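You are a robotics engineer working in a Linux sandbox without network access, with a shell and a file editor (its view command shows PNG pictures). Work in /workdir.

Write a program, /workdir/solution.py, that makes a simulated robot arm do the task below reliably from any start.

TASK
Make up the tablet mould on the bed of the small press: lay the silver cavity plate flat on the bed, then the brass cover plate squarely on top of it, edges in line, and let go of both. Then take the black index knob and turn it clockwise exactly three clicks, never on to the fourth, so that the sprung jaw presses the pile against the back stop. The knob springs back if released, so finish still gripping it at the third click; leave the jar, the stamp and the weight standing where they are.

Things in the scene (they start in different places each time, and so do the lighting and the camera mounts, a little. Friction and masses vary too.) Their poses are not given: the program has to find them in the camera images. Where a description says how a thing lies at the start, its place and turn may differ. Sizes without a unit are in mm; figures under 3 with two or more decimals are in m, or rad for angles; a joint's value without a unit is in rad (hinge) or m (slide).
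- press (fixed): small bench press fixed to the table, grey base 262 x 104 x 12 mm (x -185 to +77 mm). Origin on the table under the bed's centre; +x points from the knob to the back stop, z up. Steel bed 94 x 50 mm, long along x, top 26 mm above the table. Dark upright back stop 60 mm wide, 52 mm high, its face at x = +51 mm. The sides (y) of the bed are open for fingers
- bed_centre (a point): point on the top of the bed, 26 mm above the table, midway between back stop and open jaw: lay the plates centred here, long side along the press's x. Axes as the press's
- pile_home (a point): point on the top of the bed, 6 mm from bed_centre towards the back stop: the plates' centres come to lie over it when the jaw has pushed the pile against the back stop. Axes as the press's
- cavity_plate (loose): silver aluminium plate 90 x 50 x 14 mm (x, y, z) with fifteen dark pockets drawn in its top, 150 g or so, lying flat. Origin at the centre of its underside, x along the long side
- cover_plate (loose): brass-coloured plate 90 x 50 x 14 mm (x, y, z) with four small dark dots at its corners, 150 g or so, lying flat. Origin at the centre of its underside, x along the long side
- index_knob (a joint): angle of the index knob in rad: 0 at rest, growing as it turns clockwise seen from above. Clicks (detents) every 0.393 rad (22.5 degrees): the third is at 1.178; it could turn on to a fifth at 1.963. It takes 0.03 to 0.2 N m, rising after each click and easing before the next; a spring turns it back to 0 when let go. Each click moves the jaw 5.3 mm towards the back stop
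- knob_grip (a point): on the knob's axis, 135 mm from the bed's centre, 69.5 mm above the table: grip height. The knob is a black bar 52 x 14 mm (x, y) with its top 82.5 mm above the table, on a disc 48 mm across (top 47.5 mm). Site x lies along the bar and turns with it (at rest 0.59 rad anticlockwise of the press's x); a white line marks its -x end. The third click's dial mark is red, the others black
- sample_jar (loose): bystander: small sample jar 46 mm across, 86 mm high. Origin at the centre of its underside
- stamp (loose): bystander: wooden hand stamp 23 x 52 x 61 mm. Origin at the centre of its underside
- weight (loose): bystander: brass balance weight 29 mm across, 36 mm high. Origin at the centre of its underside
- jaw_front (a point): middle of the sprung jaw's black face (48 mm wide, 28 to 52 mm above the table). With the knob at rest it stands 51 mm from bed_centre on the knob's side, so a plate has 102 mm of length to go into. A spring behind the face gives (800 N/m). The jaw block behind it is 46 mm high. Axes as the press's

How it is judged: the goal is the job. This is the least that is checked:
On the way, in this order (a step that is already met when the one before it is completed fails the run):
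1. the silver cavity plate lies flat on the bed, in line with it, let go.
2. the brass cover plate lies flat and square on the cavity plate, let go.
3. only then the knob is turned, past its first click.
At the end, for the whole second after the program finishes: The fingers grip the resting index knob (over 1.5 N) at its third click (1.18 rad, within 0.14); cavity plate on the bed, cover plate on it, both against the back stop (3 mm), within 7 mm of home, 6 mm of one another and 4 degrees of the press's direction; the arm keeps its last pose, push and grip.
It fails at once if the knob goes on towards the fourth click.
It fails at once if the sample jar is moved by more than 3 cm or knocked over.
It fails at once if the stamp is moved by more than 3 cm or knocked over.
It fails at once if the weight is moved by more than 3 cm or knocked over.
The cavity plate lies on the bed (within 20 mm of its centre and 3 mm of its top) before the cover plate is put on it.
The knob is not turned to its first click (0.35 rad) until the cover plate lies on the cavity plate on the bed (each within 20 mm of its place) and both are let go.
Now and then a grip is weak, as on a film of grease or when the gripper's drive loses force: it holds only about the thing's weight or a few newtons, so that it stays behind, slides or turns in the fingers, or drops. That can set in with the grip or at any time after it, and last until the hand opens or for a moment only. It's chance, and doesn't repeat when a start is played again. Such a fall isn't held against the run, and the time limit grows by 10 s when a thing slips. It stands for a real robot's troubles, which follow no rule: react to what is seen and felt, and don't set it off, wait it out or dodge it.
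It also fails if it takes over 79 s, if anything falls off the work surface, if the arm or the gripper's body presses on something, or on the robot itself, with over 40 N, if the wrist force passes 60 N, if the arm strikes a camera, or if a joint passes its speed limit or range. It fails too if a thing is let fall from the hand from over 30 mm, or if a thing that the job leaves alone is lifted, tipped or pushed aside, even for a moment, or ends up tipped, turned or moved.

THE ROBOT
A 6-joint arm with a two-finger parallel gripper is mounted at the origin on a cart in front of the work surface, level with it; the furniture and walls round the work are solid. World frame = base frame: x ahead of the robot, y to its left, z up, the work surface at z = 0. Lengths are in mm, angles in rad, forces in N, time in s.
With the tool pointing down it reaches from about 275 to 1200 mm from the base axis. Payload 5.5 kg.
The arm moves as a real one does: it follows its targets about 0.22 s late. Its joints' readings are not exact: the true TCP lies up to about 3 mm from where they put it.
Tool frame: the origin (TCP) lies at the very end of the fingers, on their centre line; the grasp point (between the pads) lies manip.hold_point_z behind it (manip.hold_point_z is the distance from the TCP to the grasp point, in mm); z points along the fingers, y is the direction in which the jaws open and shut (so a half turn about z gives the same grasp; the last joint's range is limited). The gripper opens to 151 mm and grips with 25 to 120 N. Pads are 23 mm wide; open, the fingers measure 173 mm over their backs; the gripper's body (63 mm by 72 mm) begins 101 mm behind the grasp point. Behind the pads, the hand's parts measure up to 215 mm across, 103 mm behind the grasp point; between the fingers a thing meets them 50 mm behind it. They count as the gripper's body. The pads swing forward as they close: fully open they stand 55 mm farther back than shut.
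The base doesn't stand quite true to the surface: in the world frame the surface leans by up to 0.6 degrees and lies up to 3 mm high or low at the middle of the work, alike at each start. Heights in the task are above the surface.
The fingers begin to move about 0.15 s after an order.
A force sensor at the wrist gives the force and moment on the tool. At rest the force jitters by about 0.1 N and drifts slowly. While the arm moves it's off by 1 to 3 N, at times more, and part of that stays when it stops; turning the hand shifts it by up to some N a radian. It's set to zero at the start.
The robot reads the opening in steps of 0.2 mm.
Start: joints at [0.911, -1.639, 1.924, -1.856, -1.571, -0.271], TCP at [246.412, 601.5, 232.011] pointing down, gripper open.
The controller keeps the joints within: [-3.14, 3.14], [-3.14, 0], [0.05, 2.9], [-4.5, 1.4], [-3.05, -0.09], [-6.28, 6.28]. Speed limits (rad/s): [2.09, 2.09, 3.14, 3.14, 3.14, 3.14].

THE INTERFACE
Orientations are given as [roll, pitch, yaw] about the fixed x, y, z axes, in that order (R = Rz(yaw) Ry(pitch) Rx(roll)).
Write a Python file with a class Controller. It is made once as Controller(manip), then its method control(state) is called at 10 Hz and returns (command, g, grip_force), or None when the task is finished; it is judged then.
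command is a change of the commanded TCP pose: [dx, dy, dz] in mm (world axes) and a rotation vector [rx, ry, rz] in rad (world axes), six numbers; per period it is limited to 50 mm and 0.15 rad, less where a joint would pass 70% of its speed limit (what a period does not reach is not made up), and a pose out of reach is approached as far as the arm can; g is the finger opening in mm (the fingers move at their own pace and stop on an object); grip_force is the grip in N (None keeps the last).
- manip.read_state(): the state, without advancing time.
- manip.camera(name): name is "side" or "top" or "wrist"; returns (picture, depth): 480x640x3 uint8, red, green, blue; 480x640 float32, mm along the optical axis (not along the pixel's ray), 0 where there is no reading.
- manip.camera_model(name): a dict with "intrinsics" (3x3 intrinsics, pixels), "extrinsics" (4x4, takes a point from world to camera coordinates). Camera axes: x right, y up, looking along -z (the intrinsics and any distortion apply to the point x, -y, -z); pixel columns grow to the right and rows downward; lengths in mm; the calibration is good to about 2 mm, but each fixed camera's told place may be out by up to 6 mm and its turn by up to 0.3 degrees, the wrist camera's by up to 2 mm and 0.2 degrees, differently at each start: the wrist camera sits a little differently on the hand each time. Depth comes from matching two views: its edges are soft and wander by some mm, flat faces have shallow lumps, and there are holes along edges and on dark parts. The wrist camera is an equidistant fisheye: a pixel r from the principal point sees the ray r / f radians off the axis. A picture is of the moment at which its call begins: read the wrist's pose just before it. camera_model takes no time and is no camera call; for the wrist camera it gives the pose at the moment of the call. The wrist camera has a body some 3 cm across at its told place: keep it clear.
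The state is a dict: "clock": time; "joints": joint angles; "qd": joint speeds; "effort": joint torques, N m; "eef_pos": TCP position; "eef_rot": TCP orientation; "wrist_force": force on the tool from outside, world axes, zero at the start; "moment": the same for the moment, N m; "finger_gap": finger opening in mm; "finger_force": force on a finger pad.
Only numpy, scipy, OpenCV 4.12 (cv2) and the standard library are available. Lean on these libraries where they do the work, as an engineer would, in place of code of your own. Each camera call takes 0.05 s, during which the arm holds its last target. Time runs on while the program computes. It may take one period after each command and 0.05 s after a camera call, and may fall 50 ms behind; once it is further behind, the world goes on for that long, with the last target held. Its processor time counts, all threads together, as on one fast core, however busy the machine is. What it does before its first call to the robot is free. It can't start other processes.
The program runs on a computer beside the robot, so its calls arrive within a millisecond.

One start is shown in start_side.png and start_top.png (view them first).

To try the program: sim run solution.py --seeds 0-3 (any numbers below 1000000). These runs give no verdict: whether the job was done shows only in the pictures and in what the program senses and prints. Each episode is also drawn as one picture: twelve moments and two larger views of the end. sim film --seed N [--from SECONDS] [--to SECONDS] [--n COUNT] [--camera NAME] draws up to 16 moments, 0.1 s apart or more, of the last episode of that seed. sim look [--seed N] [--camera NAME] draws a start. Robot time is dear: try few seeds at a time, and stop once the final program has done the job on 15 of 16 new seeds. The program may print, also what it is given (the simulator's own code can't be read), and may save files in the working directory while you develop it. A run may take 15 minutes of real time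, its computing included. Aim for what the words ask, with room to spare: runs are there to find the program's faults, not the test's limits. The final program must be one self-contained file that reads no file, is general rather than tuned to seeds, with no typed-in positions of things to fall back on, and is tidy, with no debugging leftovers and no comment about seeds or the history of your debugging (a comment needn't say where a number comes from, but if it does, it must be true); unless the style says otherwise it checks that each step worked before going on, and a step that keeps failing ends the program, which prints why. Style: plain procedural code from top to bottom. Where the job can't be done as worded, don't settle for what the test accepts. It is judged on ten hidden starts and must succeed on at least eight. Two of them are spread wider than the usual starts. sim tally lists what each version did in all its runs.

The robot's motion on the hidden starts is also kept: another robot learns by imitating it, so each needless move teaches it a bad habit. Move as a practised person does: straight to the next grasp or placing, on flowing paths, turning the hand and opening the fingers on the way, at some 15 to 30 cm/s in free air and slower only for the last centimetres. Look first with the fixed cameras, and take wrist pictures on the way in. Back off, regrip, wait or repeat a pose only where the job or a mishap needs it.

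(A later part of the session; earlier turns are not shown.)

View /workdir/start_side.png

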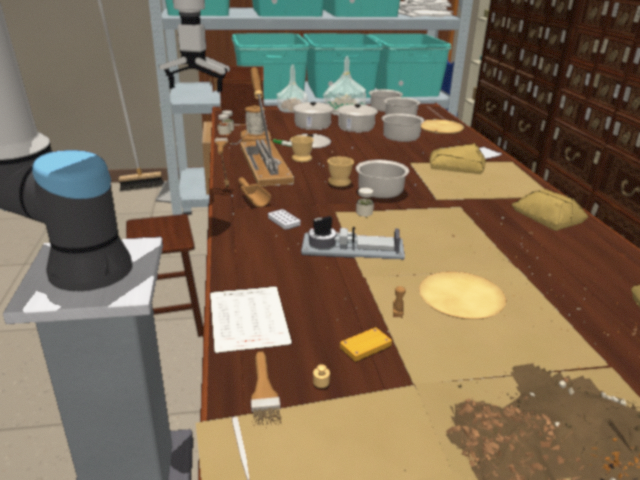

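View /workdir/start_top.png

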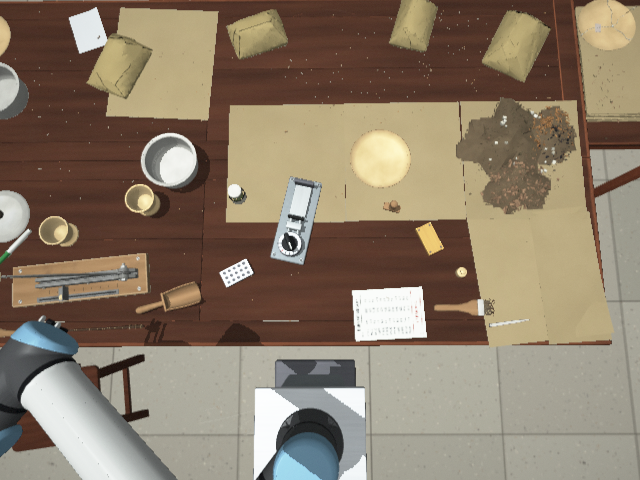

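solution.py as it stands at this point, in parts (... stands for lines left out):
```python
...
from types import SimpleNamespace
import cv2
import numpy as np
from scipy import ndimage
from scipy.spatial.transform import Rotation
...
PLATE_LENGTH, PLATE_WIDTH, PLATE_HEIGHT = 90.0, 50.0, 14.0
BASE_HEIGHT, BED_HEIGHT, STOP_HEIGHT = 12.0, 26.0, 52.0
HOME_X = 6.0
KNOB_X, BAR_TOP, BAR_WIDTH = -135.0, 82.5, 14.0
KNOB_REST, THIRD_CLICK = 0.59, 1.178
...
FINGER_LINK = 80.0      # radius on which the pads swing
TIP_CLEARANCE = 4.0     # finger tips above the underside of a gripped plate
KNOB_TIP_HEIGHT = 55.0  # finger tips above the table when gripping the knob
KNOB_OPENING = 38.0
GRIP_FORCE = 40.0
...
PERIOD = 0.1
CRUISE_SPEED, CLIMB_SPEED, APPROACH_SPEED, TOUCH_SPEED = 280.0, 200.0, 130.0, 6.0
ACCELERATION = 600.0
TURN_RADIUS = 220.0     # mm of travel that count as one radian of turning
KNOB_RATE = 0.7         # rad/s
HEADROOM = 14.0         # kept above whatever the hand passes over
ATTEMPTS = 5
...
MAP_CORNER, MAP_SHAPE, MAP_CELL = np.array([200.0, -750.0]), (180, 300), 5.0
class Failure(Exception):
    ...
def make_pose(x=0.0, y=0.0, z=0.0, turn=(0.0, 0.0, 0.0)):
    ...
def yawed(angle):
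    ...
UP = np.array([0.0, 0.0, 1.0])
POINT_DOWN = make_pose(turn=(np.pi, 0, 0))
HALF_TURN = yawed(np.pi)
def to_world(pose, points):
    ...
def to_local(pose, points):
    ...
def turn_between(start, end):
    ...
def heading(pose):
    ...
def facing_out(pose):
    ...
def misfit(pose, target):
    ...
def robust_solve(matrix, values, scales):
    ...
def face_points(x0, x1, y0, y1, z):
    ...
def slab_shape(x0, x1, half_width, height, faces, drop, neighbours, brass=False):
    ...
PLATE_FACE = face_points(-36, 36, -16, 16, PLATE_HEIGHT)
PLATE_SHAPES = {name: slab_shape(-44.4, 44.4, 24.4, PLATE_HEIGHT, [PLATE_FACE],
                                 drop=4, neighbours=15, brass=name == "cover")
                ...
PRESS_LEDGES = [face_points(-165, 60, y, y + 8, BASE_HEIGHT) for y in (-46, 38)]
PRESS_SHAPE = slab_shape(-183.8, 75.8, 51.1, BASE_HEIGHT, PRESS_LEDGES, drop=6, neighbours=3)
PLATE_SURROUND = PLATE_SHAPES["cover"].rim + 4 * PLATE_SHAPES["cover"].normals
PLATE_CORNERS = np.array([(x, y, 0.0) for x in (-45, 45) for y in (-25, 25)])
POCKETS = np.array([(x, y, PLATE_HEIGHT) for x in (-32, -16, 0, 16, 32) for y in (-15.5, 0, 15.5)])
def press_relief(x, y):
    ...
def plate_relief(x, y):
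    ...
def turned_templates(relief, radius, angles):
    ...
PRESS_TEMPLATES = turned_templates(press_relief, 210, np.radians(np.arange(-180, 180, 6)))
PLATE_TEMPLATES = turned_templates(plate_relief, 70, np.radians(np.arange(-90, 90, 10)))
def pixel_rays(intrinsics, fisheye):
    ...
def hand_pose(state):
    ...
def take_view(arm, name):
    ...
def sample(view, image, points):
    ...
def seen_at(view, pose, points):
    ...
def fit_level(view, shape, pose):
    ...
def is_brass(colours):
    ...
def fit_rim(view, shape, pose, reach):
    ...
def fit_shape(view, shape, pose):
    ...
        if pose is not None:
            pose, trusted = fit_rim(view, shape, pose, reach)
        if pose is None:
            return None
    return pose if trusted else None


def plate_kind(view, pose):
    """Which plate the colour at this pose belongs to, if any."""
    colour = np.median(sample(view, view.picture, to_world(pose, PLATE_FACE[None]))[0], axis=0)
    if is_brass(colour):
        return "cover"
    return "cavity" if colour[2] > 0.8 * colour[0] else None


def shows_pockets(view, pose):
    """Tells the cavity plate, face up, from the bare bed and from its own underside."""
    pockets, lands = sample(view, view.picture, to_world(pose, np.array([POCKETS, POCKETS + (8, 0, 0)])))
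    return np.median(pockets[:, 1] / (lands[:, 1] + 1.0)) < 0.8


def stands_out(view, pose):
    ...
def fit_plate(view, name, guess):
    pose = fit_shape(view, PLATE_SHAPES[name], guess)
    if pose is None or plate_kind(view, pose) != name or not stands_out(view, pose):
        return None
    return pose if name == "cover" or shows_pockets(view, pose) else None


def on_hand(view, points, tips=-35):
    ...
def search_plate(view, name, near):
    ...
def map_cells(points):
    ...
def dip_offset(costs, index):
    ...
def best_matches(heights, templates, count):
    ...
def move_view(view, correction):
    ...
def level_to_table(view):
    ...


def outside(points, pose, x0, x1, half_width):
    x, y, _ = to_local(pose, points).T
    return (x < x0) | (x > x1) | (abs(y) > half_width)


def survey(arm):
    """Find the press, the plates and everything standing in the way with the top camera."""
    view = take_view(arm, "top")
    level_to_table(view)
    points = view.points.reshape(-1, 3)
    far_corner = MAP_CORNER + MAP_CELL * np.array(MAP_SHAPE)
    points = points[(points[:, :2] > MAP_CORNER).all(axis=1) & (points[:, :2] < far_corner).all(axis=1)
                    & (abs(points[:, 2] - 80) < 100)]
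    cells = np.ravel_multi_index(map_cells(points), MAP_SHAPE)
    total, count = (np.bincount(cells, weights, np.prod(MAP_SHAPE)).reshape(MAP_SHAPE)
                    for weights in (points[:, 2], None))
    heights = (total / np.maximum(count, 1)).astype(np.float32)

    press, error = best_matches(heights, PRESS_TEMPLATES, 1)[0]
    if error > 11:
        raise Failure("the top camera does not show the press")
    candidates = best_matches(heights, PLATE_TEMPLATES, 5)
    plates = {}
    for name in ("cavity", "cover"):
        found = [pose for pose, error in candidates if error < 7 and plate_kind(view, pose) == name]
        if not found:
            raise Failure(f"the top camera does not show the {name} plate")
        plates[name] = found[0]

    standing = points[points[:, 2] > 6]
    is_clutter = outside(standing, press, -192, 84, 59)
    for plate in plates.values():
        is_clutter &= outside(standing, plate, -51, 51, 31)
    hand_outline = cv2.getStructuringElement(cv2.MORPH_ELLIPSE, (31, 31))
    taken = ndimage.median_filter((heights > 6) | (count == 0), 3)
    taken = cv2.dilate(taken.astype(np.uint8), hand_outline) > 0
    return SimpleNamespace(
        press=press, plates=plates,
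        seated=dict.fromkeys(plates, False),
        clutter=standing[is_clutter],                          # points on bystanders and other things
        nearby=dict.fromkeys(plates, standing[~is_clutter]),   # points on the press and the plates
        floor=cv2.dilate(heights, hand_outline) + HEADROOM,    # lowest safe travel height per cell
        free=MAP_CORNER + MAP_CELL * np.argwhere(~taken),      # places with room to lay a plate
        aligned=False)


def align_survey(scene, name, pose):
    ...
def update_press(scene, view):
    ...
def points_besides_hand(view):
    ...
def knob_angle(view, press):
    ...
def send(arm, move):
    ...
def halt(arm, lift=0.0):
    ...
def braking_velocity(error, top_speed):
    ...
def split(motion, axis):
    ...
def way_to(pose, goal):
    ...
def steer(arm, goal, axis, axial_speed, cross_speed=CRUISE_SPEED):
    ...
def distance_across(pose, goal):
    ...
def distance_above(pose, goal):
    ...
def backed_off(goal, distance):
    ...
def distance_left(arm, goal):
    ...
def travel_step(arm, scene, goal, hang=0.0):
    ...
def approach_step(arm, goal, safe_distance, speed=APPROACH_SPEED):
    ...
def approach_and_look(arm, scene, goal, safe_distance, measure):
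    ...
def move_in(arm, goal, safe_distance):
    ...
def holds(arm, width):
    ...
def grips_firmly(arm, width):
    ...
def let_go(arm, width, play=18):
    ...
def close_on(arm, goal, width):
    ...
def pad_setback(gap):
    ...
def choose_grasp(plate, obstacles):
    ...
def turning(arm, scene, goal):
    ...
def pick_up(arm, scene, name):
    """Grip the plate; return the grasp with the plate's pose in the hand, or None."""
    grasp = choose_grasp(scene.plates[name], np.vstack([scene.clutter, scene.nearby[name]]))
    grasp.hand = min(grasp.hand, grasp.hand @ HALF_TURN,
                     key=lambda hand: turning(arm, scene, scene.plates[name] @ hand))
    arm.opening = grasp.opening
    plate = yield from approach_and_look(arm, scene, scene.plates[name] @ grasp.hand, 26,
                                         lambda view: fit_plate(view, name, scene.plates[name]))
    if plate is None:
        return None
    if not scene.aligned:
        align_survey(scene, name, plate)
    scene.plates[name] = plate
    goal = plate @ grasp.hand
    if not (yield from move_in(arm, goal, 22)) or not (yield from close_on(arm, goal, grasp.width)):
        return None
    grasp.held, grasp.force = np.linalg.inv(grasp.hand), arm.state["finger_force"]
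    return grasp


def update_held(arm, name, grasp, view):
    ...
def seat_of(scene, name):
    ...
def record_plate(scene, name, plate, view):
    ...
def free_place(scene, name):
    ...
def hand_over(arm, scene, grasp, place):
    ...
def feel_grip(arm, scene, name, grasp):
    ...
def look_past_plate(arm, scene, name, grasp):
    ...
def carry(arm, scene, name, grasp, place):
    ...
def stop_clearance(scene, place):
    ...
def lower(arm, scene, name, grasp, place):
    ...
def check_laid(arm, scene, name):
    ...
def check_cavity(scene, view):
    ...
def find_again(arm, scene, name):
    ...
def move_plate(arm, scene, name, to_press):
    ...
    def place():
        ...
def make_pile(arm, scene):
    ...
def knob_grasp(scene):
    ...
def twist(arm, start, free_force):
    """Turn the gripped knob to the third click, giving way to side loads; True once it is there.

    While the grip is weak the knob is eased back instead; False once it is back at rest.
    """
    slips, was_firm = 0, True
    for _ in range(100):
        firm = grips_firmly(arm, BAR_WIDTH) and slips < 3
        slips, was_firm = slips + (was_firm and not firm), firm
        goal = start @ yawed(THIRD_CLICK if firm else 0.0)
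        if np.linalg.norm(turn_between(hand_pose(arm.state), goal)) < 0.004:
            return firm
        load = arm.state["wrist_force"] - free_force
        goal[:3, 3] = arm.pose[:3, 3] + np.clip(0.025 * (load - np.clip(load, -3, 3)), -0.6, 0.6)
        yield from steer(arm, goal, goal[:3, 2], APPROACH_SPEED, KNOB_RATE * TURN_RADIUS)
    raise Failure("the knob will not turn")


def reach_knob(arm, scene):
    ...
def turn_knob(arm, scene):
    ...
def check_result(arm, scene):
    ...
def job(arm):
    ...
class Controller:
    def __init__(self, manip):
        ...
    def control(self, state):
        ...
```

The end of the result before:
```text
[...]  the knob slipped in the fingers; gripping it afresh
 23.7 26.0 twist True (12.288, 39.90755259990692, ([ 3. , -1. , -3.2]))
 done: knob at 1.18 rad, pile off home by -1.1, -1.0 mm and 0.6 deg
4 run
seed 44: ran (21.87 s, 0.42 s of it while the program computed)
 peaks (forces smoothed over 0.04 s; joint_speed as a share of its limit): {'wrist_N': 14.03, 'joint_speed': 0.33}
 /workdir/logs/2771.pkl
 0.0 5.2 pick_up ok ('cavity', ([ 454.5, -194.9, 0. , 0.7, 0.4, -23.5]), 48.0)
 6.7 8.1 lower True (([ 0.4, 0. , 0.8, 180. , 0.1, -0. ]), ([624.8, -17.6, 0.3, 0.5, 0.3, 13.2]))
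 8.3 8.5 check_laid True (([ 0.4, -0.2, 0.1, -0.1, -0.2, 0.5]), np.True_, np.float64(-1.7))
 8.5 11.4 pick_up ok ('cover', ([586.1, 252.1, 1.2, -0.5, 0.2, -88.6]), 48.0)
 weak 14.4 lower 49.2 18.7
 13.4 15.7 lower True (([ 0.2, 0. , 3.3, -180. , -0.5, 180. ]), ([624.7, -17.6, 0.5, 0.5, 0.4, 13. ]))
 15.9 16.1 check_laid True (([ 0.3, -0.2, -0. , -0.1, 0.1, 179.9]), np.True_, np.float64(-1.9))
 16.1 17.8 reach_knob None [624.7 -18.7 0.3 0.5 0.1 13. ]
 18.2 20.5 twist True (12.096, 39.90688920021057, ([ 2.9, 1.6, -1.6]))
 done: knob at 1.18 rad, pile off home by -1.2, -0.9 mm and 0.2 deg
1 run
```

```bash
cd /workdir; python3 - <<'E'
s=open('solution.py').read()
def rep(a,b):
    global s
    assert s.count(a)==1,(s.count(a),a)
    s=s.replace(a,b)
def between(a,b,t):
    global s
    i=s.index(a);j=s.index(b,i);s=s[:i]+t+s[j:]
between("def plate_kind","def shows_pockets",'''def top_colour(view, pose):
    return np.median(sample(view, view.picture, to_world(pose, PLATE_FACE[None]))[0], axis=0)


def has_colour_of(name, colour):
    return is_brass(colour) if name == "cover" else colour[2] > 0.85 * max(colour[:2])


''')
rep("plate_kind(view, pose) != name or not","not has_colour_of(name, top_colour(view, pose)) or not")
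between("    candidates = best_matches","    standing =",'''    matches = best_matches(np.minimum(heights, 2 * PLATE_HEIGHT), PLATE_TEMPLATES, 8)
    plates = {name: likeliest_plate(view, name, matches) for name in ("cavity", "cover")}

''')
rep("def survey(",'''def likeliest_plate(view, name, matches):
    """The match that is most like the named plate in relief and colour. Wood is paler than brass."""
    ranked = []
    for pose, error in matches:
        colour = top_colour(view, pose)
        if error < 8 and has_colour_of(name, colour):
            paleness = max(colour[2] / colour[1] - 0.65, 0) if name == "cover" else 0
            ranked.append((error + 20 * paleness, pose))
    if not ranked:
        raise Failure(f"the top camera does not show the {name} plate")
    return min(ranked, key=lambda entry: entry[0])[1]


def survey(''')
rep('''        if np.linalg.norm(turn_between(hand_pose(arm.state), goal)) < 0.004:
''','''        at_rest = abs(arm.state["qd"]).max() < 0.015
        if at_rest and np.linalg.norm(turn_between(hand_pose(arm.state), goal)) < 0.01:
''')
rep('''    grasp = choose_grasp(scene''','''    if scene.plates[name][2, 2] < np.cos(np.radians(50)):
        raise Failure(f"the {name} plate leans too steeply to be gripped")
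    grasp = choose_grasp(scene''')
open('solution.py','w').write(s)
E
python3 off.py 2>/dev/null | head -12 | cut -c1-220; cat solution.py; awk 'length>110' solution.py
```

```text
[7.6] [3.6 3.8 5.3 6.8 7.  7.2 7.3 7.3] 11 0.42 [639.6  14.2   0.    0.    0.  -11.1] [('cavity', array([ 441.1, -283.7,  -64.6]), 72.0, array([0., 0.])), ('cover', array([530. , 243.9,  -7.1]), 72.0, array([0., 0.]))]
[7.8] [3.8 4.1 5.2 7.2 7.2 7.5 7.6 7.6] 10 0.43 [677.9 -16.7   0.    0.    0.  -11.6] [('cavity', array([476.8, 293.8, -13.1]), 72.0, array([0., 0.])), ('cover', array([ 550.4, -317.5,   23.1]), 72.0, array([0., 0.]))]
[7.6] [3.4 4.  5.2 6.8 7.  7.3 7.4 7.7] 9 0.42 [561.9 -89.2   0.    0.    0.    6.1] [('cavity', array([545.1, 365.6, -77.9]), 72.0, array([0., 0.])), ('cover', array([ 375.5, -361.9,  -54.7]), 72.0, array([0., 0.]))]
[7.9] [3.3 3.3 5.6 6.9 6.9 7.5 7.7 7.7] 8 0.41 [692.1 -65.4   0.    0.    0.    6.8] [('cavity', array([468.3, 221. ,  26.1]), 72.0, array([0., 0.])), ('cover', array([ 446.3, -284.2,   61.5]), 72.0, array([0., 0.]))]
[7.1] [3.3 4.  5.8 6.7 7.1 7.3 7.3 7.5] 7 0.4 [609.6 134.2   0.    0.    0.   -6.2] [('cavity', array([ 661.9, -253.3,  -36.4]), 72.0, array([0., 0.])), ('cover', array([619.9, 298.4,  -9.1]), 72.0, array([0., 0.]))]
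[7.5] [3.2 3.7 5.3 6.8 6.8 7.1 7.2 7.2] 6 0.41 [610.2 -13.    0.    0.    0.   -6.1] [('cavity', array([526.9, 257.2, -52.8]), 72.0, array([0., 0.])), ('cover', array([ 485.1, -200.4,  -21.4]), 72.0, array([0., 0.]))]
[7.8] [3.3 3.6 5.8 6.9 7.2 7.2 7.2 7.3] 5 0.42 [712.6 -12.7   0.    0.    0.   -6.4] [('cavity', array([526.7, 145.7, -40.1]), 72.0, array([0., 0.])), ('cover', array([ 455.9, -314.1,  -85.8]), 72.0, array([0., 0.]))]
[7.1] [3.4 3.7 5.7 6.7 7.3 7.6 7.6 7.7] 4 0.42 [690.   66.5   0.    0.    0.  -12.8] [('cavity', array([ 585.6, -162.8,   21.6]), 72.0, array([0., 0.])), ('cover', array([569.4, 257.2,  72.7]), 72.0, array([0., 0.]))]
[7.2] [3.4 3.6 5.7 6.7 7.5 7.5 7.6 7.7] 3 0.39 [679.8  77.8   0.    0.    0.   12.9] [('cavity', array([ 526.2, -383. ,   31.5]), 72.0, array([0., 0.])), ('cover', array([520.4, 215.3, -61. ]), 72.0, array([0., 0.]))]
[7.] [3.7 3.9 5.4 7.  7.1 7.3 7.5 7.6] 2 0.37 [593.3 -21.2   0.    0.    0.  -11.6] [('cavity', array([ 615.6, -236.1,   75.8]), 72.0, array([0., 0.])), ('cover', array([512.2, 210.8,  35.8]), 72.0, array([0., 0.]))]
[7.8] [3.3 3.6 6.  7.1 7.2 7.4 7.5 7.7] 1 0.39 [551.7 -72.7   0.    0.    0.    0. ] [('cavity', array([ 540.5, -290.1,   78.4]), 72.0, array([0., 0.])), ('cover', array([456.7, 147.5,   0. ]), 72.0, array([0., 0.]))]
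[7.4] [3.3 3.5 5.3 6.3 7.2 7.4 7.5 7.5] 0 0.38 [636.2 -65.4   0.    0.    0.  -12.6] [('cavity', array([ 500.3, -332.8,   81.3]), 72.0, array([0., 0.])), ('cover', array([576.5, 250.9,   0.9]), 72.0, array([0., 0.]))]
"""Stack the two mould plates on the press bed, then turn the index knob three clicks.

The top camera finds the press and the plates; wrist pictures taken on the way in refine them.
Poses are 4x4 matrices in the world frame, lengths in mm. Functions that move the arm are
generators which yield one command per control period; `job` at the bottom is the sequence.
"""
from types import SimpleNamespace

import cv2
import numpy as np
from scipy import ndimage
from scipy.spatial.transform import Rotation

cv2.setNumThreads(1)

# The things
PLATE_LENGTH, PLATE_WIDTH, PLATE_HEIGHT = 90.0, 50.0, 14.0
BASE_HEIGHT, BED_HEIGHT, STOP_HEIGHT = 12.0, 26.0, 52.0
HOME_X = 6.0
KNOB_X, BAR_TOP, BAR_WIDTH = -135.0, 82.5, 14.0
KNOB_REST, THIRD_CLICK = 0.59, 1.178

# The hand
FINGER_LINK = 80.0      # radius on which the pads swing
TIP_CLEARANCE = 4.0     # finger tips above the underside of a gripped plate
KNOB_TIP_HEIGHT = 55.0  # finger tips above the table when gripping the knob
KNOB_OPENING = 38.0
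GRIP_FORCE = 40.0

# Motion
PERIOD = 0.1
CRUISE_SPEED, CLIMB_SPEED, APPROACH_SPEED, TOUCH_SPEED = 280.0, 200.0, 130.0, 6.0
ACCELERATION = 600.0
TURN_RADIUS = 220.0     # mm of travel that count as one radian of turning
KNOB_RATE = 0.7         # rad/s
HEADROOM = 14.0         # kept above whatever the hand passes over
ATTEMPTS = 5

# Height map of the table within the arm's reach
MAP_CORNER, MAP_SHAPE, MAP_CELL = np.array([200.0, -750.0]), (180, 300), 5.0


class Failure(Exception):
    """A step of the job that could not be done."""


# ---------------------------------------------------------------- geometry

def make_pose(x=0.0, y=0.0, z=0.0, turn=(0.0, 0.0, 0.0)):
    pose = np.eye(4)
    pose[:3, :3] = Rotation.from_rotvec(turn).as_matrix()
    pose[:3, 3] = x, y, z
    return pose


def yawed(angle):
    return make_pose(turn=(0, 0, angle))


UP = np.array([0.0, 0.0, 1.0])
POINT_DOWN = make_pose(turn=(np.pi, 0, 0))
HALF_TURN = yawed(np.pi)


def to_world(pose, points):
    return points @ pose[:3, :3].T + pose[:3, 3]


def to_local(pose, points):
    return (points - pose[:3, 3]) @ pose[:3, :3]


def turn_between(start, end):
    return Rotation.from_matrix(end[:3, :3] @ start[:3, :3].T).as_rotvec()


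def heading(pose):
    return np.arctan2(pose[1, 0], pose[0, 0])


def facing_out(pose):
    """The pose or its half turn, whichever has its x pointing away from the robot."""
    return pose if pose[:2, 0] @ pose[:2, 3] > 0 else pose @ HALF_TURN


def misfit(pose, target):
    """Offset along the target's axes, skew and tilt of a plate from where it should lie."""
    relative = np.linalg.inv(target) @ pose
    skew = np.arcsin(min(1.0, abs(relative[1, 0])))
    return relative[:3, 3], skew, np.arccos(min(1.0, relative[2, 2]))


def robust_solve(matrix, values, scales):
    """Linear least squares, reweighted against outliers on ever finer scales."""
    weights = 1 / (1 + ((values - np.median(values)) / (2 * scales[0])) ** 2)
    for scale in scales:
        solution = np.linalg.lstsq(matrix * weights[:, None], values * weights, rcond=None)[0]
        residuals = values - matrix @ solution
        weights = 1 / (1 + (residuals / scale) ** 2)
    return solution, residuals


# ---------------------------------------------------------------- shapes

def face_points(x0, x1, y0, y1, z):
    x, y = np.meshgrid(np.arange(x0, x1 + 1, 4.0), np.arange(y0, y1 + 1, 4.0))
    return np.c_[x.ravel(), y.ravel(), np.full(x.size, z)]


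def slab_shape(x0, x1, half_width, height, faces, drop, neighbours, brass=False):
    """A slab as the fit sees it: points on its level faces, and its rim with outward normals.

    Its top ends where the height has fallen by `drop`. Things next to the rim may stand up to
    `neighbours` above the top; anything higher is taken to hide the rim.
    """
    along, across = np.arange(x0 + 4, x1 - 3, 2.5), np.arange(4 - half_width, half_width - 3, 2.0)
    rim = [(x, side * half_width, height, 0, side, 0) for x in along for side in (-1, 1)]
    rim += [(x, y, height, side, 0, 0) for y in across for x, side in ((x0, -1), (x1, 1))]
    rim = np.array(rim)
    return SimpleNamespace(faces=np.vstack(faces), rim=rim[:, :3], normals=rim[:, 3:], height=height,
                           drop=drop, neighbours=neighbours, brass=brass)


# Soft depth edges show each rim about a millimetre inside the true one.
PLATE_FACE = face_points(-36, 36, -16, 16, PLATE_HEIGHT)
PLATE_SHAPES = {name: slab_shape(-44.4, 44.4, 24.4, PLATE_HEIGHT, [PLATE_FACE],
                                 drop=4, neighbours=15, brass=name == "cover")
                for name in ("cavity", "cover")}
PRESS_LEDGES = [face_points(-165, 60, y, y + 8, BASE_HEIGHT) for y in (-46, 38)]
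PRESS_SHAPE = slab_shape(-183.8, 75.8, 51.1, BASE_HEIGHT, PRESS_LEDGES, drop=6, neighbours=3)

PLATE_SURROUND = PLATE_SHAPES["cover"].rim + 4 * PLATE_SHAPES["cover"].normals
PLATE_CORNERS = np.array([(x, y, 0.0) for x in (-45, 45) for y in (-25, 25)])
POCKETS = np.array([(x, y, PLATE_HEIGHT) for x in (-32, -16, 0, 16, 32) for y in (-15.5, 0, 15.5)])


def press_relief(x, y):
    """Height of the press at (x, y) of its own frame, and where that is worth comparing."""
    height = np.zeros_like(x)
    for x0, x1, half_width, top in ((-185, 77, 52, BASE_HEIGHT), (-47, 47, 25, BED_HEIGHT),
                                    (51, 62, 30, STOP_HEIGHT), (-57, -51, 24, STOP_HEIGHT),
                                    (-91, -70, 23, 46)):
        height[(x > x0) & (x < x1) & (abs(y) < half_width)] = top
    height[np.hypot(x - KNOB_X, y) < 35] = 44
    bar = ((x - KNOB_X) + 1j * y) * np.exp(-1j * KNOB_REST)
    height[(abs(bar.real) < 26) & (abs(bar.imag) < BAR_WIDTH / 2)] = BAR_TOP
    return height, (x > -200) & (x < 92) & (abs(y) < 67)


def plate_relief(x, y):
    inside = (abs(x) < PLATE_LENGTH / 2) & (abs(y) < PLATE_WIDTH / 2)
    return PLATE_HEIGHT * inside, (abs(x) < 57) & (abs(y) < 37)


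def turned_templates(relief, radius, angles):
    steps = np.arange(-radius, radius + 1, MAP_CELL)
    x, y = np.meshgrid(steps, steps, indexing="ij")
    templates = []
    for angle in angles:
        turned = (x + 1j * y) * np.exp(-1j * angle)
        height, mask = relief(turned.real, turned.imag)
        templates.append((angle, height.astype(np.float32), mask.astype(np.float32)))
    return templates


PRESS_TEMPLATES = turned_templates(press_relief, 210, np.radians(np.arange(-180, 180, 6)))
PLATE_TEMPLATES = turned_templates(plate_relief, 70, np.radians(np.arange(-90, 90, 10)))


# ---------------------------------------------------------------- seeing

def pixel_rays(intrinsics, fisheye):
    """For each pixel, the point in camera coordinates at unit depth."""
    row, column = np.mgrid[:480, :640]
    x = (column - intrinsics[0, 2]) / intrinsics[0, 0]
    y = (row - intrinsics[1, 2]) / intrinsics[1, 1]
    if fisheye:
        angle = np.hypot(x, y) + 1e-9
        x, y = x * np.tan(angle) / angle, y * np.tan(angle) / angle
    return np.dstack([x, -y, -np.ones_like(x)]).astype(np.float32)


def hand_pose(state):
    return make_pose(*state["eef_pos"], Rotation.from_euler("xyz", state["eef_rot"]).as_rotvec())


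def take_view(arm, name):
    """A picture with a world point for each pixel (NaN where depth is missing)."""
    state, model = arm.manip.read_state(), arm.manip.camera_model(name)
    picture, depth = arm.manip.camera(name)
    depth = cv2.medianBlur(depth, 3)
    depth[depth == 0] = np.nan
    hand, camera = hand_pose(state), np.linalg.inv(model["extrinsics"])
    if name == "wrist":
        camera[:3, 3] -= arm.camera_error * hand[:3, 1]
    points = cv2.transform(arm.rays[name] * depth[..., None], camera[:3])
    return SimpleNamespace(picture=picture, depth=depth, points=points, camera=camera,
                           intrinsics=model["intrinsics"], fisheye=name == "wrist",
                           hand=hand, gap=state["finger_gap"])


def sample(view, image, points):
    """What `image` holds at the pixels on which the given rows of world points fall."""
    seen = to_local(view.camera, points)
    ray = np.stack([seen[..., 0], -seen[..., 1]], axis=-1) / -seen[..., 2:]
    if view.fisheye:
        length = np.linalg.norm(ray, axis=-1, keepdims=True) + 1e-9
        ray *= np.arctan(length) / length
    pixels = ray * np.diag(view.intrinsics)[:2] + view.intrinsics[:2, 2]
    return cv2.remap(image, pixels.astype(np.float32), None, cv2.INTER_LINEAR,
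                     borderValue=(np.nan,) * 4)


def seen_at(view, pose, points):
    """The surface points seen in the direction of `points`, both in the frame of `pose`."""
    return to_local(pose, sample(view, view.points, to_world(pose, points)))


def fit_level(view, shape, pose):
    """Correct height and tilt so that the shape's level faces lie on the depth picture."""
    seen = seen_at(view, pose, shape.faces[None])[0]
    rise = seen[:, 2] - shape.faces[:, 2]
    near = abs(rise) < 25
    if near.sum() < 40:
        return None
    (z, slope_x, slope_y), _ = robust_solve(np.c_[np.ones(near.sum()), seen[near, :2]], rise[near],
                                            (4, 2, 1, 1))
    return pose @ make_pose(z=z, turn=(np.arctan(slope_y), -np.arctan(slope_x), 0))


def is_brass(colours):
    red, green, blue = np.moveaxis(colours, -1, 0)
    return (blue < 0.85 * green) & (green > 0.68 * red)


def fit_rim(view, shape, pose, reach):
    """Correct place and heading from where the top ends, within `reach` of the shape's rim.

    Also tells whether enough of the rim was found to trust the result.
    """
    rim, normals = shape.rim.copy(), shape.normals
    # Where the slab's wall is in sight, the height falls on that wall and not behind the rim.
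    wall_seen = np.sum((to_local(pose, view.camera[:3, 3]) - rim) * normals, axis=1) > 0
    rim[wall_seen, 2] -= shape.drop
    offsets, spacing = np.linspace(-reach, reach, 37, retstep=True)
    lines = rim[:, None] + offsets[:, None] * normals[:, None]
    rise = seen_at(view, pose, lines)[..., 2] - shape.height
    on_top = abs(rise) < shape.drop
    if shape.brass:
        on_top &= is_brass(sample(view, view.picture, to_world(pose, lines)))
    ends_here = on_top[:, :-1] & ~on_top[:, 1:]
    end = ends_here.argmax(axis=1)
    close_by = abs(offsets - offsets[end, None]) < 5
    clean = ends_here.any(axis=1) & ~((rise > shape.neighbours) & close_by).any(axis=1)
    if clean.sum() < 20:
        return None, False
    rim, normals = rim[clean], normals[clean]
    matrix = np.c_[normals[:, :2], np.cross(rim, normals)[:, 2]]
    (x, y, turn), residuals = robust_solve(matrix, offsets[end[clean]] + spacing / 2, (6, 3, 2, 2))
    ends, sides = abs(normals[abs(residuals) < 2.5, :2]).sum(axis=0)
    return pose @ make_pose(x, y, turn=(0, 0, turn)), ends >= 10 and sides >= 16


def fit_shape(view, shape, pose):
    """Refine a pose that is right to within about 15 mm; None if the shape is not seen there."""
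    for reach in (18, 11, 7, 6):
        pose = fit_level(view, shape, pose)
        if pose is not None:
            pose, trusted = fit_rim(view, shape, pose, reach)
        if pose is None:
            return None
    return pose if trusted else None


def top_colour(view, pose):
    return np.median(sample(view, view.picture, to_world(pose, PLATE_FACE[None]))[0], axis=0)


def has_colour_of(name, colour):
    return is_brass(colour) if name == "cover" else colour[2] > 0.85 * max(colour[:2])


def shows_pockets(view, pose):
    """Tells the cavity plate, face up, from the bare bed and from its own underside."""
    pockets, lands = sample(view, view.picture, to_world(pose, np.array([POCKETS, POCKETS + (8, 0, 0)])))
    return np.median(pockets[:, 1] / (lands[:, 1] + 1.0)) < 0.8


def stands_out(view, pose):
    """Whether there is a flat top of a plate's size at this pose, raised above what is round it."""
    top = seen_at(view, pose, PLATE_FACE[None])[0, :, 2] - PLATE_HEIGHT
    around = seen_at(view, pose, PLATE_SURROUND[None])[0, :, 2] - PLATE_HEIGHT
    return np.mean(abs(top) < 1.2) > 0.8 and np.mean(around < -6) > 0.3


def fit_plate(view, name, guess):
    pose = fit_shape(view, PLATE_SHAPES[name], guess)
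    if pose is None or not has_colour_of(name, top_colour(view, pose)) or not stands_out(view, pose):
        return None
    return pose if name == "cover" or shows_pockets(view, pose) else None


def on_hand(view, points, tips=-35):
< truncated lines 316-632 >
...   points = points[(abs(points[:, 0]) > 50) | (abs(points[:, 1]) > 30) | (points[:, 2] > 22)]
    options = []
    for width, turn, shifts, dislike in ((PLATE_WIDTH, 0.0, (0, 10, -10, 20, -20, 28, -28), 0),
                                         (PLATE_LENGTH, np.pi / 2, (0, 10, -10), 25)):
        for shift in shifts:
            frame = yawed(turn) @ make_pose(shift, 0, TIP_CLEARANCE - pad_setback(width))
            x, y, z = to_local(frame, points).T
            for play in (22, 11):
                reach = (width + play) / 2 + np.interp(z, (16, 24, 40, 50), (13, 27, 27, 39))
                hits = np.sum((abs(x) < np.interp(z, (45, 55), (16, 26))) & (abs(y) < reach))
                cost = max(hits - 2, 0) + dislike + abs(shift) / 5 + (22 - play) / 8
                options.append((cost, SimpleNamespace(hand=frame @ POINT_DOWN, width=width,
                                                      opening=width + play)))
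    return min(options, key=lambda option: option[0])[1]


def turning(arm, scene, goal):
    """The turn to the goal and on to the bed. Keeping it least never winds up the last joint."""
    over_bed = facing_out(scene.press) @ POINT_DOWN
    return np.linalg.norm(turn_between(arm.pose, goal)) + np.linalg.norm(turn_between(goal, over_bed))


def pick_up(arm, scene, name):
    """Grip the plate; return the grasp with the plate's pose in the hand, or None."""
    if scene.plates[name][2, 2] < np.cos(np.radians(50)):
        raise Failure(f"the {name} plate leans too steeply to be gripped")
    grasp = choose_grasp(scene.plates[name], np.vstack([scene.clutter, scene.nearby[name]]))
    grasp.hand = min(grasp.hand, grasp.hand @ HALF_TURN,
                     key=lambda hand: turning(arm, scene, scene.plates[name] @ hand))
    arm.opening = grasp.opening
    plate = yield from approach_and_look(arm, scene, scene.plates[name] @ grasp.hand, 26,
                                         lambda view: fit_plate(view, name, scene.plates[name]))
    if plate is None:
        return None
    if not scene.aligned:
        align_survey(scene, name, plate)
    scene.plates[name] = plate
    goal = plate @ grasp.hand
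    if not (yield from move_in(arm, goal, 22)) or not (yield from close_on(arm, goal, grasp.width)):
        return None
    grasp.held, grasp.force = np.linalg.inv(grasp.hand), arm.state["finger_force"]
    return grasp


def update_held(arm, name, grasp, view):
    """Measure how the plate sits in the fingers now, if it is seen there."""
    plate = fit_plate(view, name, view.hand @ grasp.held)
    if plate is None:
        plate = search_plate(view, name, view.hand[:3, 3])
    if plate is None:
        return
    held = np.linalg.inv(view.hand) @ plate
    if abs(held[0, 3]) > 40 or abs(held[1, 3]) > 5 or abs(held[2, 3]) > 14 or held[2, 2] > -0.8:
        return
    # The pads square and centre the plate, so an offset seen across them is the camera's own.
    across = held[:3, 1 if grasp.width == PLATE_WIDTH else 0]
    held[:3, :3] = make_pose(turn=np.cross(across, (0, np.sign(across[1]), 0)))[:3, :3] @ held[:3, :3]
    arm.camera_error += held[1, 3]
    move_view(view, make_pose(*(-held[1, 3] * view.hand[:3, 1])))
    held[1, 3] = 0
    grasp.held = held


def seat_of(scene, name):
    """Where the plate belongs: on the bed's centre, or squarely on the cavity plate."""
    bed = scene.press @ make_pose(z=BED_HEIGHT)
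    if name == "cavity":
        return bed
    cavity = np.linalg.inv(bed) @ scene.plates["cavity"]
    return bed @ make_pose(*cavity[:2, 3], PLATE_HEIGHT) @ yawed(np.arctan(cavity[1, 0] / cavity[0, 0]))


def record_plate(scene, name, plate, view):
    """Note where a plate lies, what stands round it, and whether it is where it belongs."""
    scene.plates[name], scene.nearby[name] = plate, points_besides_hand(view)
    (x, y, z), skew, tilt = misfit(plate, seat_of(scene, name))
    scene.seated[name] = abs(x) < 5 and abs(y) < 2 and abs(z) < 2.5 and skew < 0.04 and tilt < 0.035


def free_place(scene, name):
    """The nearest spot on the table with room all round for this plate and the fingers."""
    plate = scene.plates[name]
    other = scene.plates["cover" if name == "cavity" else "cavity"]
    spots = scene.free[np.linalg.norm(scene.free - other[:2, 3], axis=1) > 125]
    spot = spots[np.linalg.norm(spots - plate[:2, 3], axis=1).argmin()]
    x, y, _ = to_local(scene.press, np.r_[spot, 0])
    return scene.press @ make_pose(x, y) @ yawed(heading(plate) - heading(scene.press))


def hand_over(arm, scene, grasp, place):
    """The hand pose that lays the gripped plate at `place`."""
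    return min((pose @ np.linalg.inv(grasp.held) for pose in (place, place @ HALF_TURN)),
               key=lambda hand: turning(arm, scene, hand))


def feel_grip(arm, scene, name, grasp):
    """Follow the gripped plate; True if the pad force has jumped, as it does in a slip."""
    force = arm.state["finger_force"]
    if force > 0:
        scene.plates[name] = hand_pose(arm.state) @ grasp.held
    jumped, grasp.force = abs(force - grasp.force) > 4, force
    return jumped


def look_past_plate(arm, scene, name, grasp):
    """Measure the plate in the fingers and the press beyond it; True if the press was seen."""
    view = take_view(arm, "wrist")
    update_held(arm, name, grasp, view)
    return update_press(scene, view)


def carry(arm, scene, name, grasp, place):
    """Carry the gripped plate to above `place()`; False if it is lost on the way."""
    goal, looked = hand_over(arm, scene, grasp, place()), False
    lifted = min(arm.pose[2, 3] + 10, STOP_HEIGHT)
    while distance_left(arm, goal) > 12 or arm.pose[2, 3] < lifted:
        hang = max(0.0, to_world(grasp.held, PLATE_CORNERS)[:, 2].max())
        yield from travel_step(arm, scene, make_pose(z=stop_clearance(scene, place())) @ goal, hang)
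        slipped = feel_grip(arm, scene, name, grasp)
        if not holds(arm, grasp.width):
            return False
        near = distance_left(arm, goal) < 70
        if slipped or (near and not looked):
            looked = look_past_plate(arm, scene, name, grasp) and near
            goal = hand_over(arm, scene, grasp, place())
    return True


def stop_clearance(scene, place):
    """How far above its place a plate passes over the jaw and the back stop."""
    return STOP_HEIGHT + 6 - to_local(scene.press, place[:3, 3])[2]


def lower(arm, scene, name, grasp, place):
    """Lower the plate to `place()`, the last millimetres by feel; False if it is lost on the way."""
    free_force, looked = arm.state["wrist_force"][2], False
    goal = hand_over(arm, scene, grasp, place())
    for _ in range(60):
        above, off_line = arm.pose[2, 3] - goal[2, 3], distance_left(arm, goal)
        if above < 2.7 and off_line < 1:
            yield from steer(arm, make_pose(z=-4) @ goal, UP, TOUCH_SPEED)
        else:
            clearance = np.clip(12 * (off_line - 1), 2.5, stop_clearance(scene, place()))
            speed = min(APPROACH_SPEED, 15 + 2.4 * abs(above))
            yield from steer(arm, make_pose(z=clearance) @ goal, UP, speed)
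        height = arm.state["eef_pos"][2] - goal[2, 3]
        push = arm.state["wrist_force"][2] - free_force
        if height < -2 or (height < 4 and push > 3.5):
            return True
        if height > 4 and push < 10:
            free_force += push / 2
        upset = feel_grip(arm, scene, name, grasp) or push >= 10
        if upset:
            # The plate has slipped or met something: keep the hand from coming down on it.
            yield from halt(arm, lift=5)
        if not holds(arm, grasp.width):
            return False
        if upset or (height < 36 and not looked):
            look_past_plate(arm, scene, name, grasp)
            goal, looked = hand_over(arm, scene, grasp, place()), height < 36
    raise Failure(f"the {name} plate could not be set down")


def check_laid(arm, scene, name):
    """Start lifting the open hand and measure where the plate came to lie."""
    above = backed_off(arm.pose, 45)
    for _ in range(2):
        yield from steer(arm, above, above[:3, 2], APPROACH_SPEED)
    view = take_view(arm, "wrist")
    update_press(scene, view)
    plate = fit_plate(view, name, scene.plates[name])
    if plate is not None:
        record_plate(scene, name, plate, view)
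    return plate is not None


def check_cavity(scene, view):
    """Note the cavity plate's new place if the falling cover is seen to have knocked it aside."""
    plate = fit_plate(view, "cavity", scene.plates["cavity"])
    if plate is not None:
        offset, skew, _ = misfit(plate, scene.plates["cavity"])
        if np.linalg.norm(offset[:2]) > 3 or skew > 0.04:
            record_plate(scene, "cavity", plate, view)


def find_again(arm, scene, name):
    """After a mishap, look for the plate round the place where it was last known to be."""
    arm.opening = PLATE_WIDTH + 22
    last_seen = make_pose(*scene.plates[name][:2, 3]) @ yawed(heading(arm.pose))
    for back, side, height in ((0, 0, 85), (110, 0, 130), (60, 100, 150), (60, -100, 150)):
        lookout = last_seen @ make_pose(-back, side, height) @ POINT_DOWN
        for _ in range(30):
            yield from travel_step(arm, scene, lookout)
            opened = arm.state["finger_gap"] > PLATE_WIDTH + 15
            if opened and distance_left(arm, lookout) < 1 and arm.state["eef_pos"][2] > height - 25:
                break
        view = take_view(arm, "wrist")
        update_press(scene, view)
        plate = search_plate(view, name, last_seen[:3, 3])
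        if plate is not None:
            if name == "cover" and scene.seated["cavity"]:
                check_cavity(scene, view)
            record_plate(scene, name, plate, view)
            return
    raise Failure(f"the {name} plate is lost: no wrist view shows it lying within reach")


def move_plate(arm, scene, name, to_press):
    """One try at laying a plate on the press, or else out of the way on the table."""
    grasp = yield from pick_up(arm, scene, name)
    aside = free_place(scene, name)

    def place():
        # Gripped by its ends it does not fit into the press, so it goes by way of the table.
        return seat_of(scene, name) if to_press and grasp.width == PLATE_WIDTH else aside

    if (grasp is not None and (yield from carry(arm, scene, name, grasp, place))
            and (yield from lower(arm, scene, name, grasp, place))):
        yield from let_go(arm, grasp.width)
        if (yield from check_laid(arm, scene, name)):
            return
    print(f"the {name} plate was missed or slipped; looking for it")
    yield from find_again(arm, scene, name)


def make_pile(arm, scene):
    for _ in range(2 * ATTEMPTS):
        if scene.seated["cavity"]:
            yield from move_plate(arm, scene, "cover", to_press=True)
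        elif np.linalg.norm(scene.plates["cover"][:2, 3] - scene.press[:2, 3]) < 80:
            yield from move_plate(arm, scene, "cover", to_press=False)
        else:
            yield from move_plate(arm, scene, "cavity", to_press=True)
        if all(scene.seated.values()):
            return
    raise Failure("the plates would not lie square on the bed")


# ---------------------------------------------------------------- the knob

def knob_grasp(scene):
    bar = scene.press @ make_pose(KNOB_X, 0, KNOB_TIP_HEIGHT) @ yawed(KNOB_REST)
    if facing_out(scene.press) is not scene.press:
        bar = bar @ HALF_TURN
    return bar @ POINT_DOWN


def twist(arm, start, free_force):
    """Turn the gripped knob to the third click, giving way to side loads; True once it is there.

    While the grip is weak the knob is eased back instead; False once it is back at rest.
    """
    slips, was_firm = 0, True
    for _ in range(100):
        firm = grips_firmly(arm, BAR_WIDTH) and slips < 3
        slips, was_firm = slips + (was_firm and not firm), firm
        goal = start @ yawed(THIRD_CLICK if firm else 0.0)
        at_rest = abs(arm.state["qd"]).max() < 0.015
        if at_rest and np.linalg.norm(turn_between(hand_pose(arm.state), goal)) < 0.01:
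            return firm
        load = arm.state["wrist_force"] - free_force
        goal[:3, 3] = arm.pose[:3, 3] + np.clip(0.025 * (load - np.clip(load, -3, 3)), -0.6, 0.6)
        yield from steer(arm, goal, goal[:3, 2], APPROACH_SPEED, KNOB_RATE * TURN_RADIUS)
    raise Failure("the knob will not turn")


def reach_knob(arm, scene):
    """Bring the open fingers down either side of the bar."""
    arm.opening = KNOB_OPENING
    for _ in range(ATTEMPTS):
        seen = yield from approach_and_look(arm, scene, knob_grasp(scene), 34,
                                            lambda view: update_press(scene, view) or None)
        if seen and (yield from move_in(arm, knob_grasp(scene), 32)):
            return
    raise Failure("the fingers could not be brought round the knob")


def turn_knob(arm, scene):
    yield from reach_knob(arm, scene)
    start, free_force = knob_grasp(scene), arm.state["wrist_force"]
    for _ in range(ATTEMPTS):
        if (yield from close_on(arm, start, BAR_WIDTH)) and (yield from twist(arm, start, free_force)):
            return
        print("the knob slipped in the fingers; gripping it afresh")
        yield from let_go(arm, BAR_WIDTH)
    raise Failure("the knob keeps slipping in the fingers")


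def check_result(arm, scene):
    """A last wrist picture: the knob should stand at its third click and the pile at home."""
    view = take_view(arm, "wrist")
    angle = knob_angle(view, scene.press)
    home = scene.press @ make_pose(HOME_X, 0, BED_HEIGHT + PLATE_HEIGHT)
    cover = fit_plate(view, "cover", home)
    if angle is None or cover is None:
        raise Failure("the knob is turned and held, but the last picture does not confirm the result")
    (x, y, _), skew, _ = misfit(cover, home)
    result = f"knob at {angle:.2f} rad, pile off home by {x:.1f}, {y:.1f} mm and {np.degrees(skew):.1f} deg"
    if abs(angle - THIRD_CLICK) > 0.1 or abs(x) > 3 or abs(y) > 6 or skew > np.radians(4):
        raise Failure(result)
    print(f"done: {result}")


# ---------------------------------------------------------------- the job

def job(arm):
    try:
        scene = survey(arm)
        yield from make_pile(arm, scene)
        yield from turn_knob(arm, scene)
        check_result(arm, scene)
    except Failure as failure:
        print(f"stopped: {failure}")


class Controller:
    def __init__(self, manip):
        state = manip.read_state()
        rays = {name: pixel_rays(manip.camera_model(name)["intrinsics"], name == "wrist")
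                for name in ("top", "wrist")}
        self.arm = SimpleNamespace(manip=manip, state=state, rays=rays, pose=hand_pose(state),
                                   velocity=np.zeros(6), opening=state["finger_gap"], camera_error=0.0)
        self.commands = job(self.arm)

    def control(self, state):
        self.arm.state = state
        return next(self.commands, None)
```

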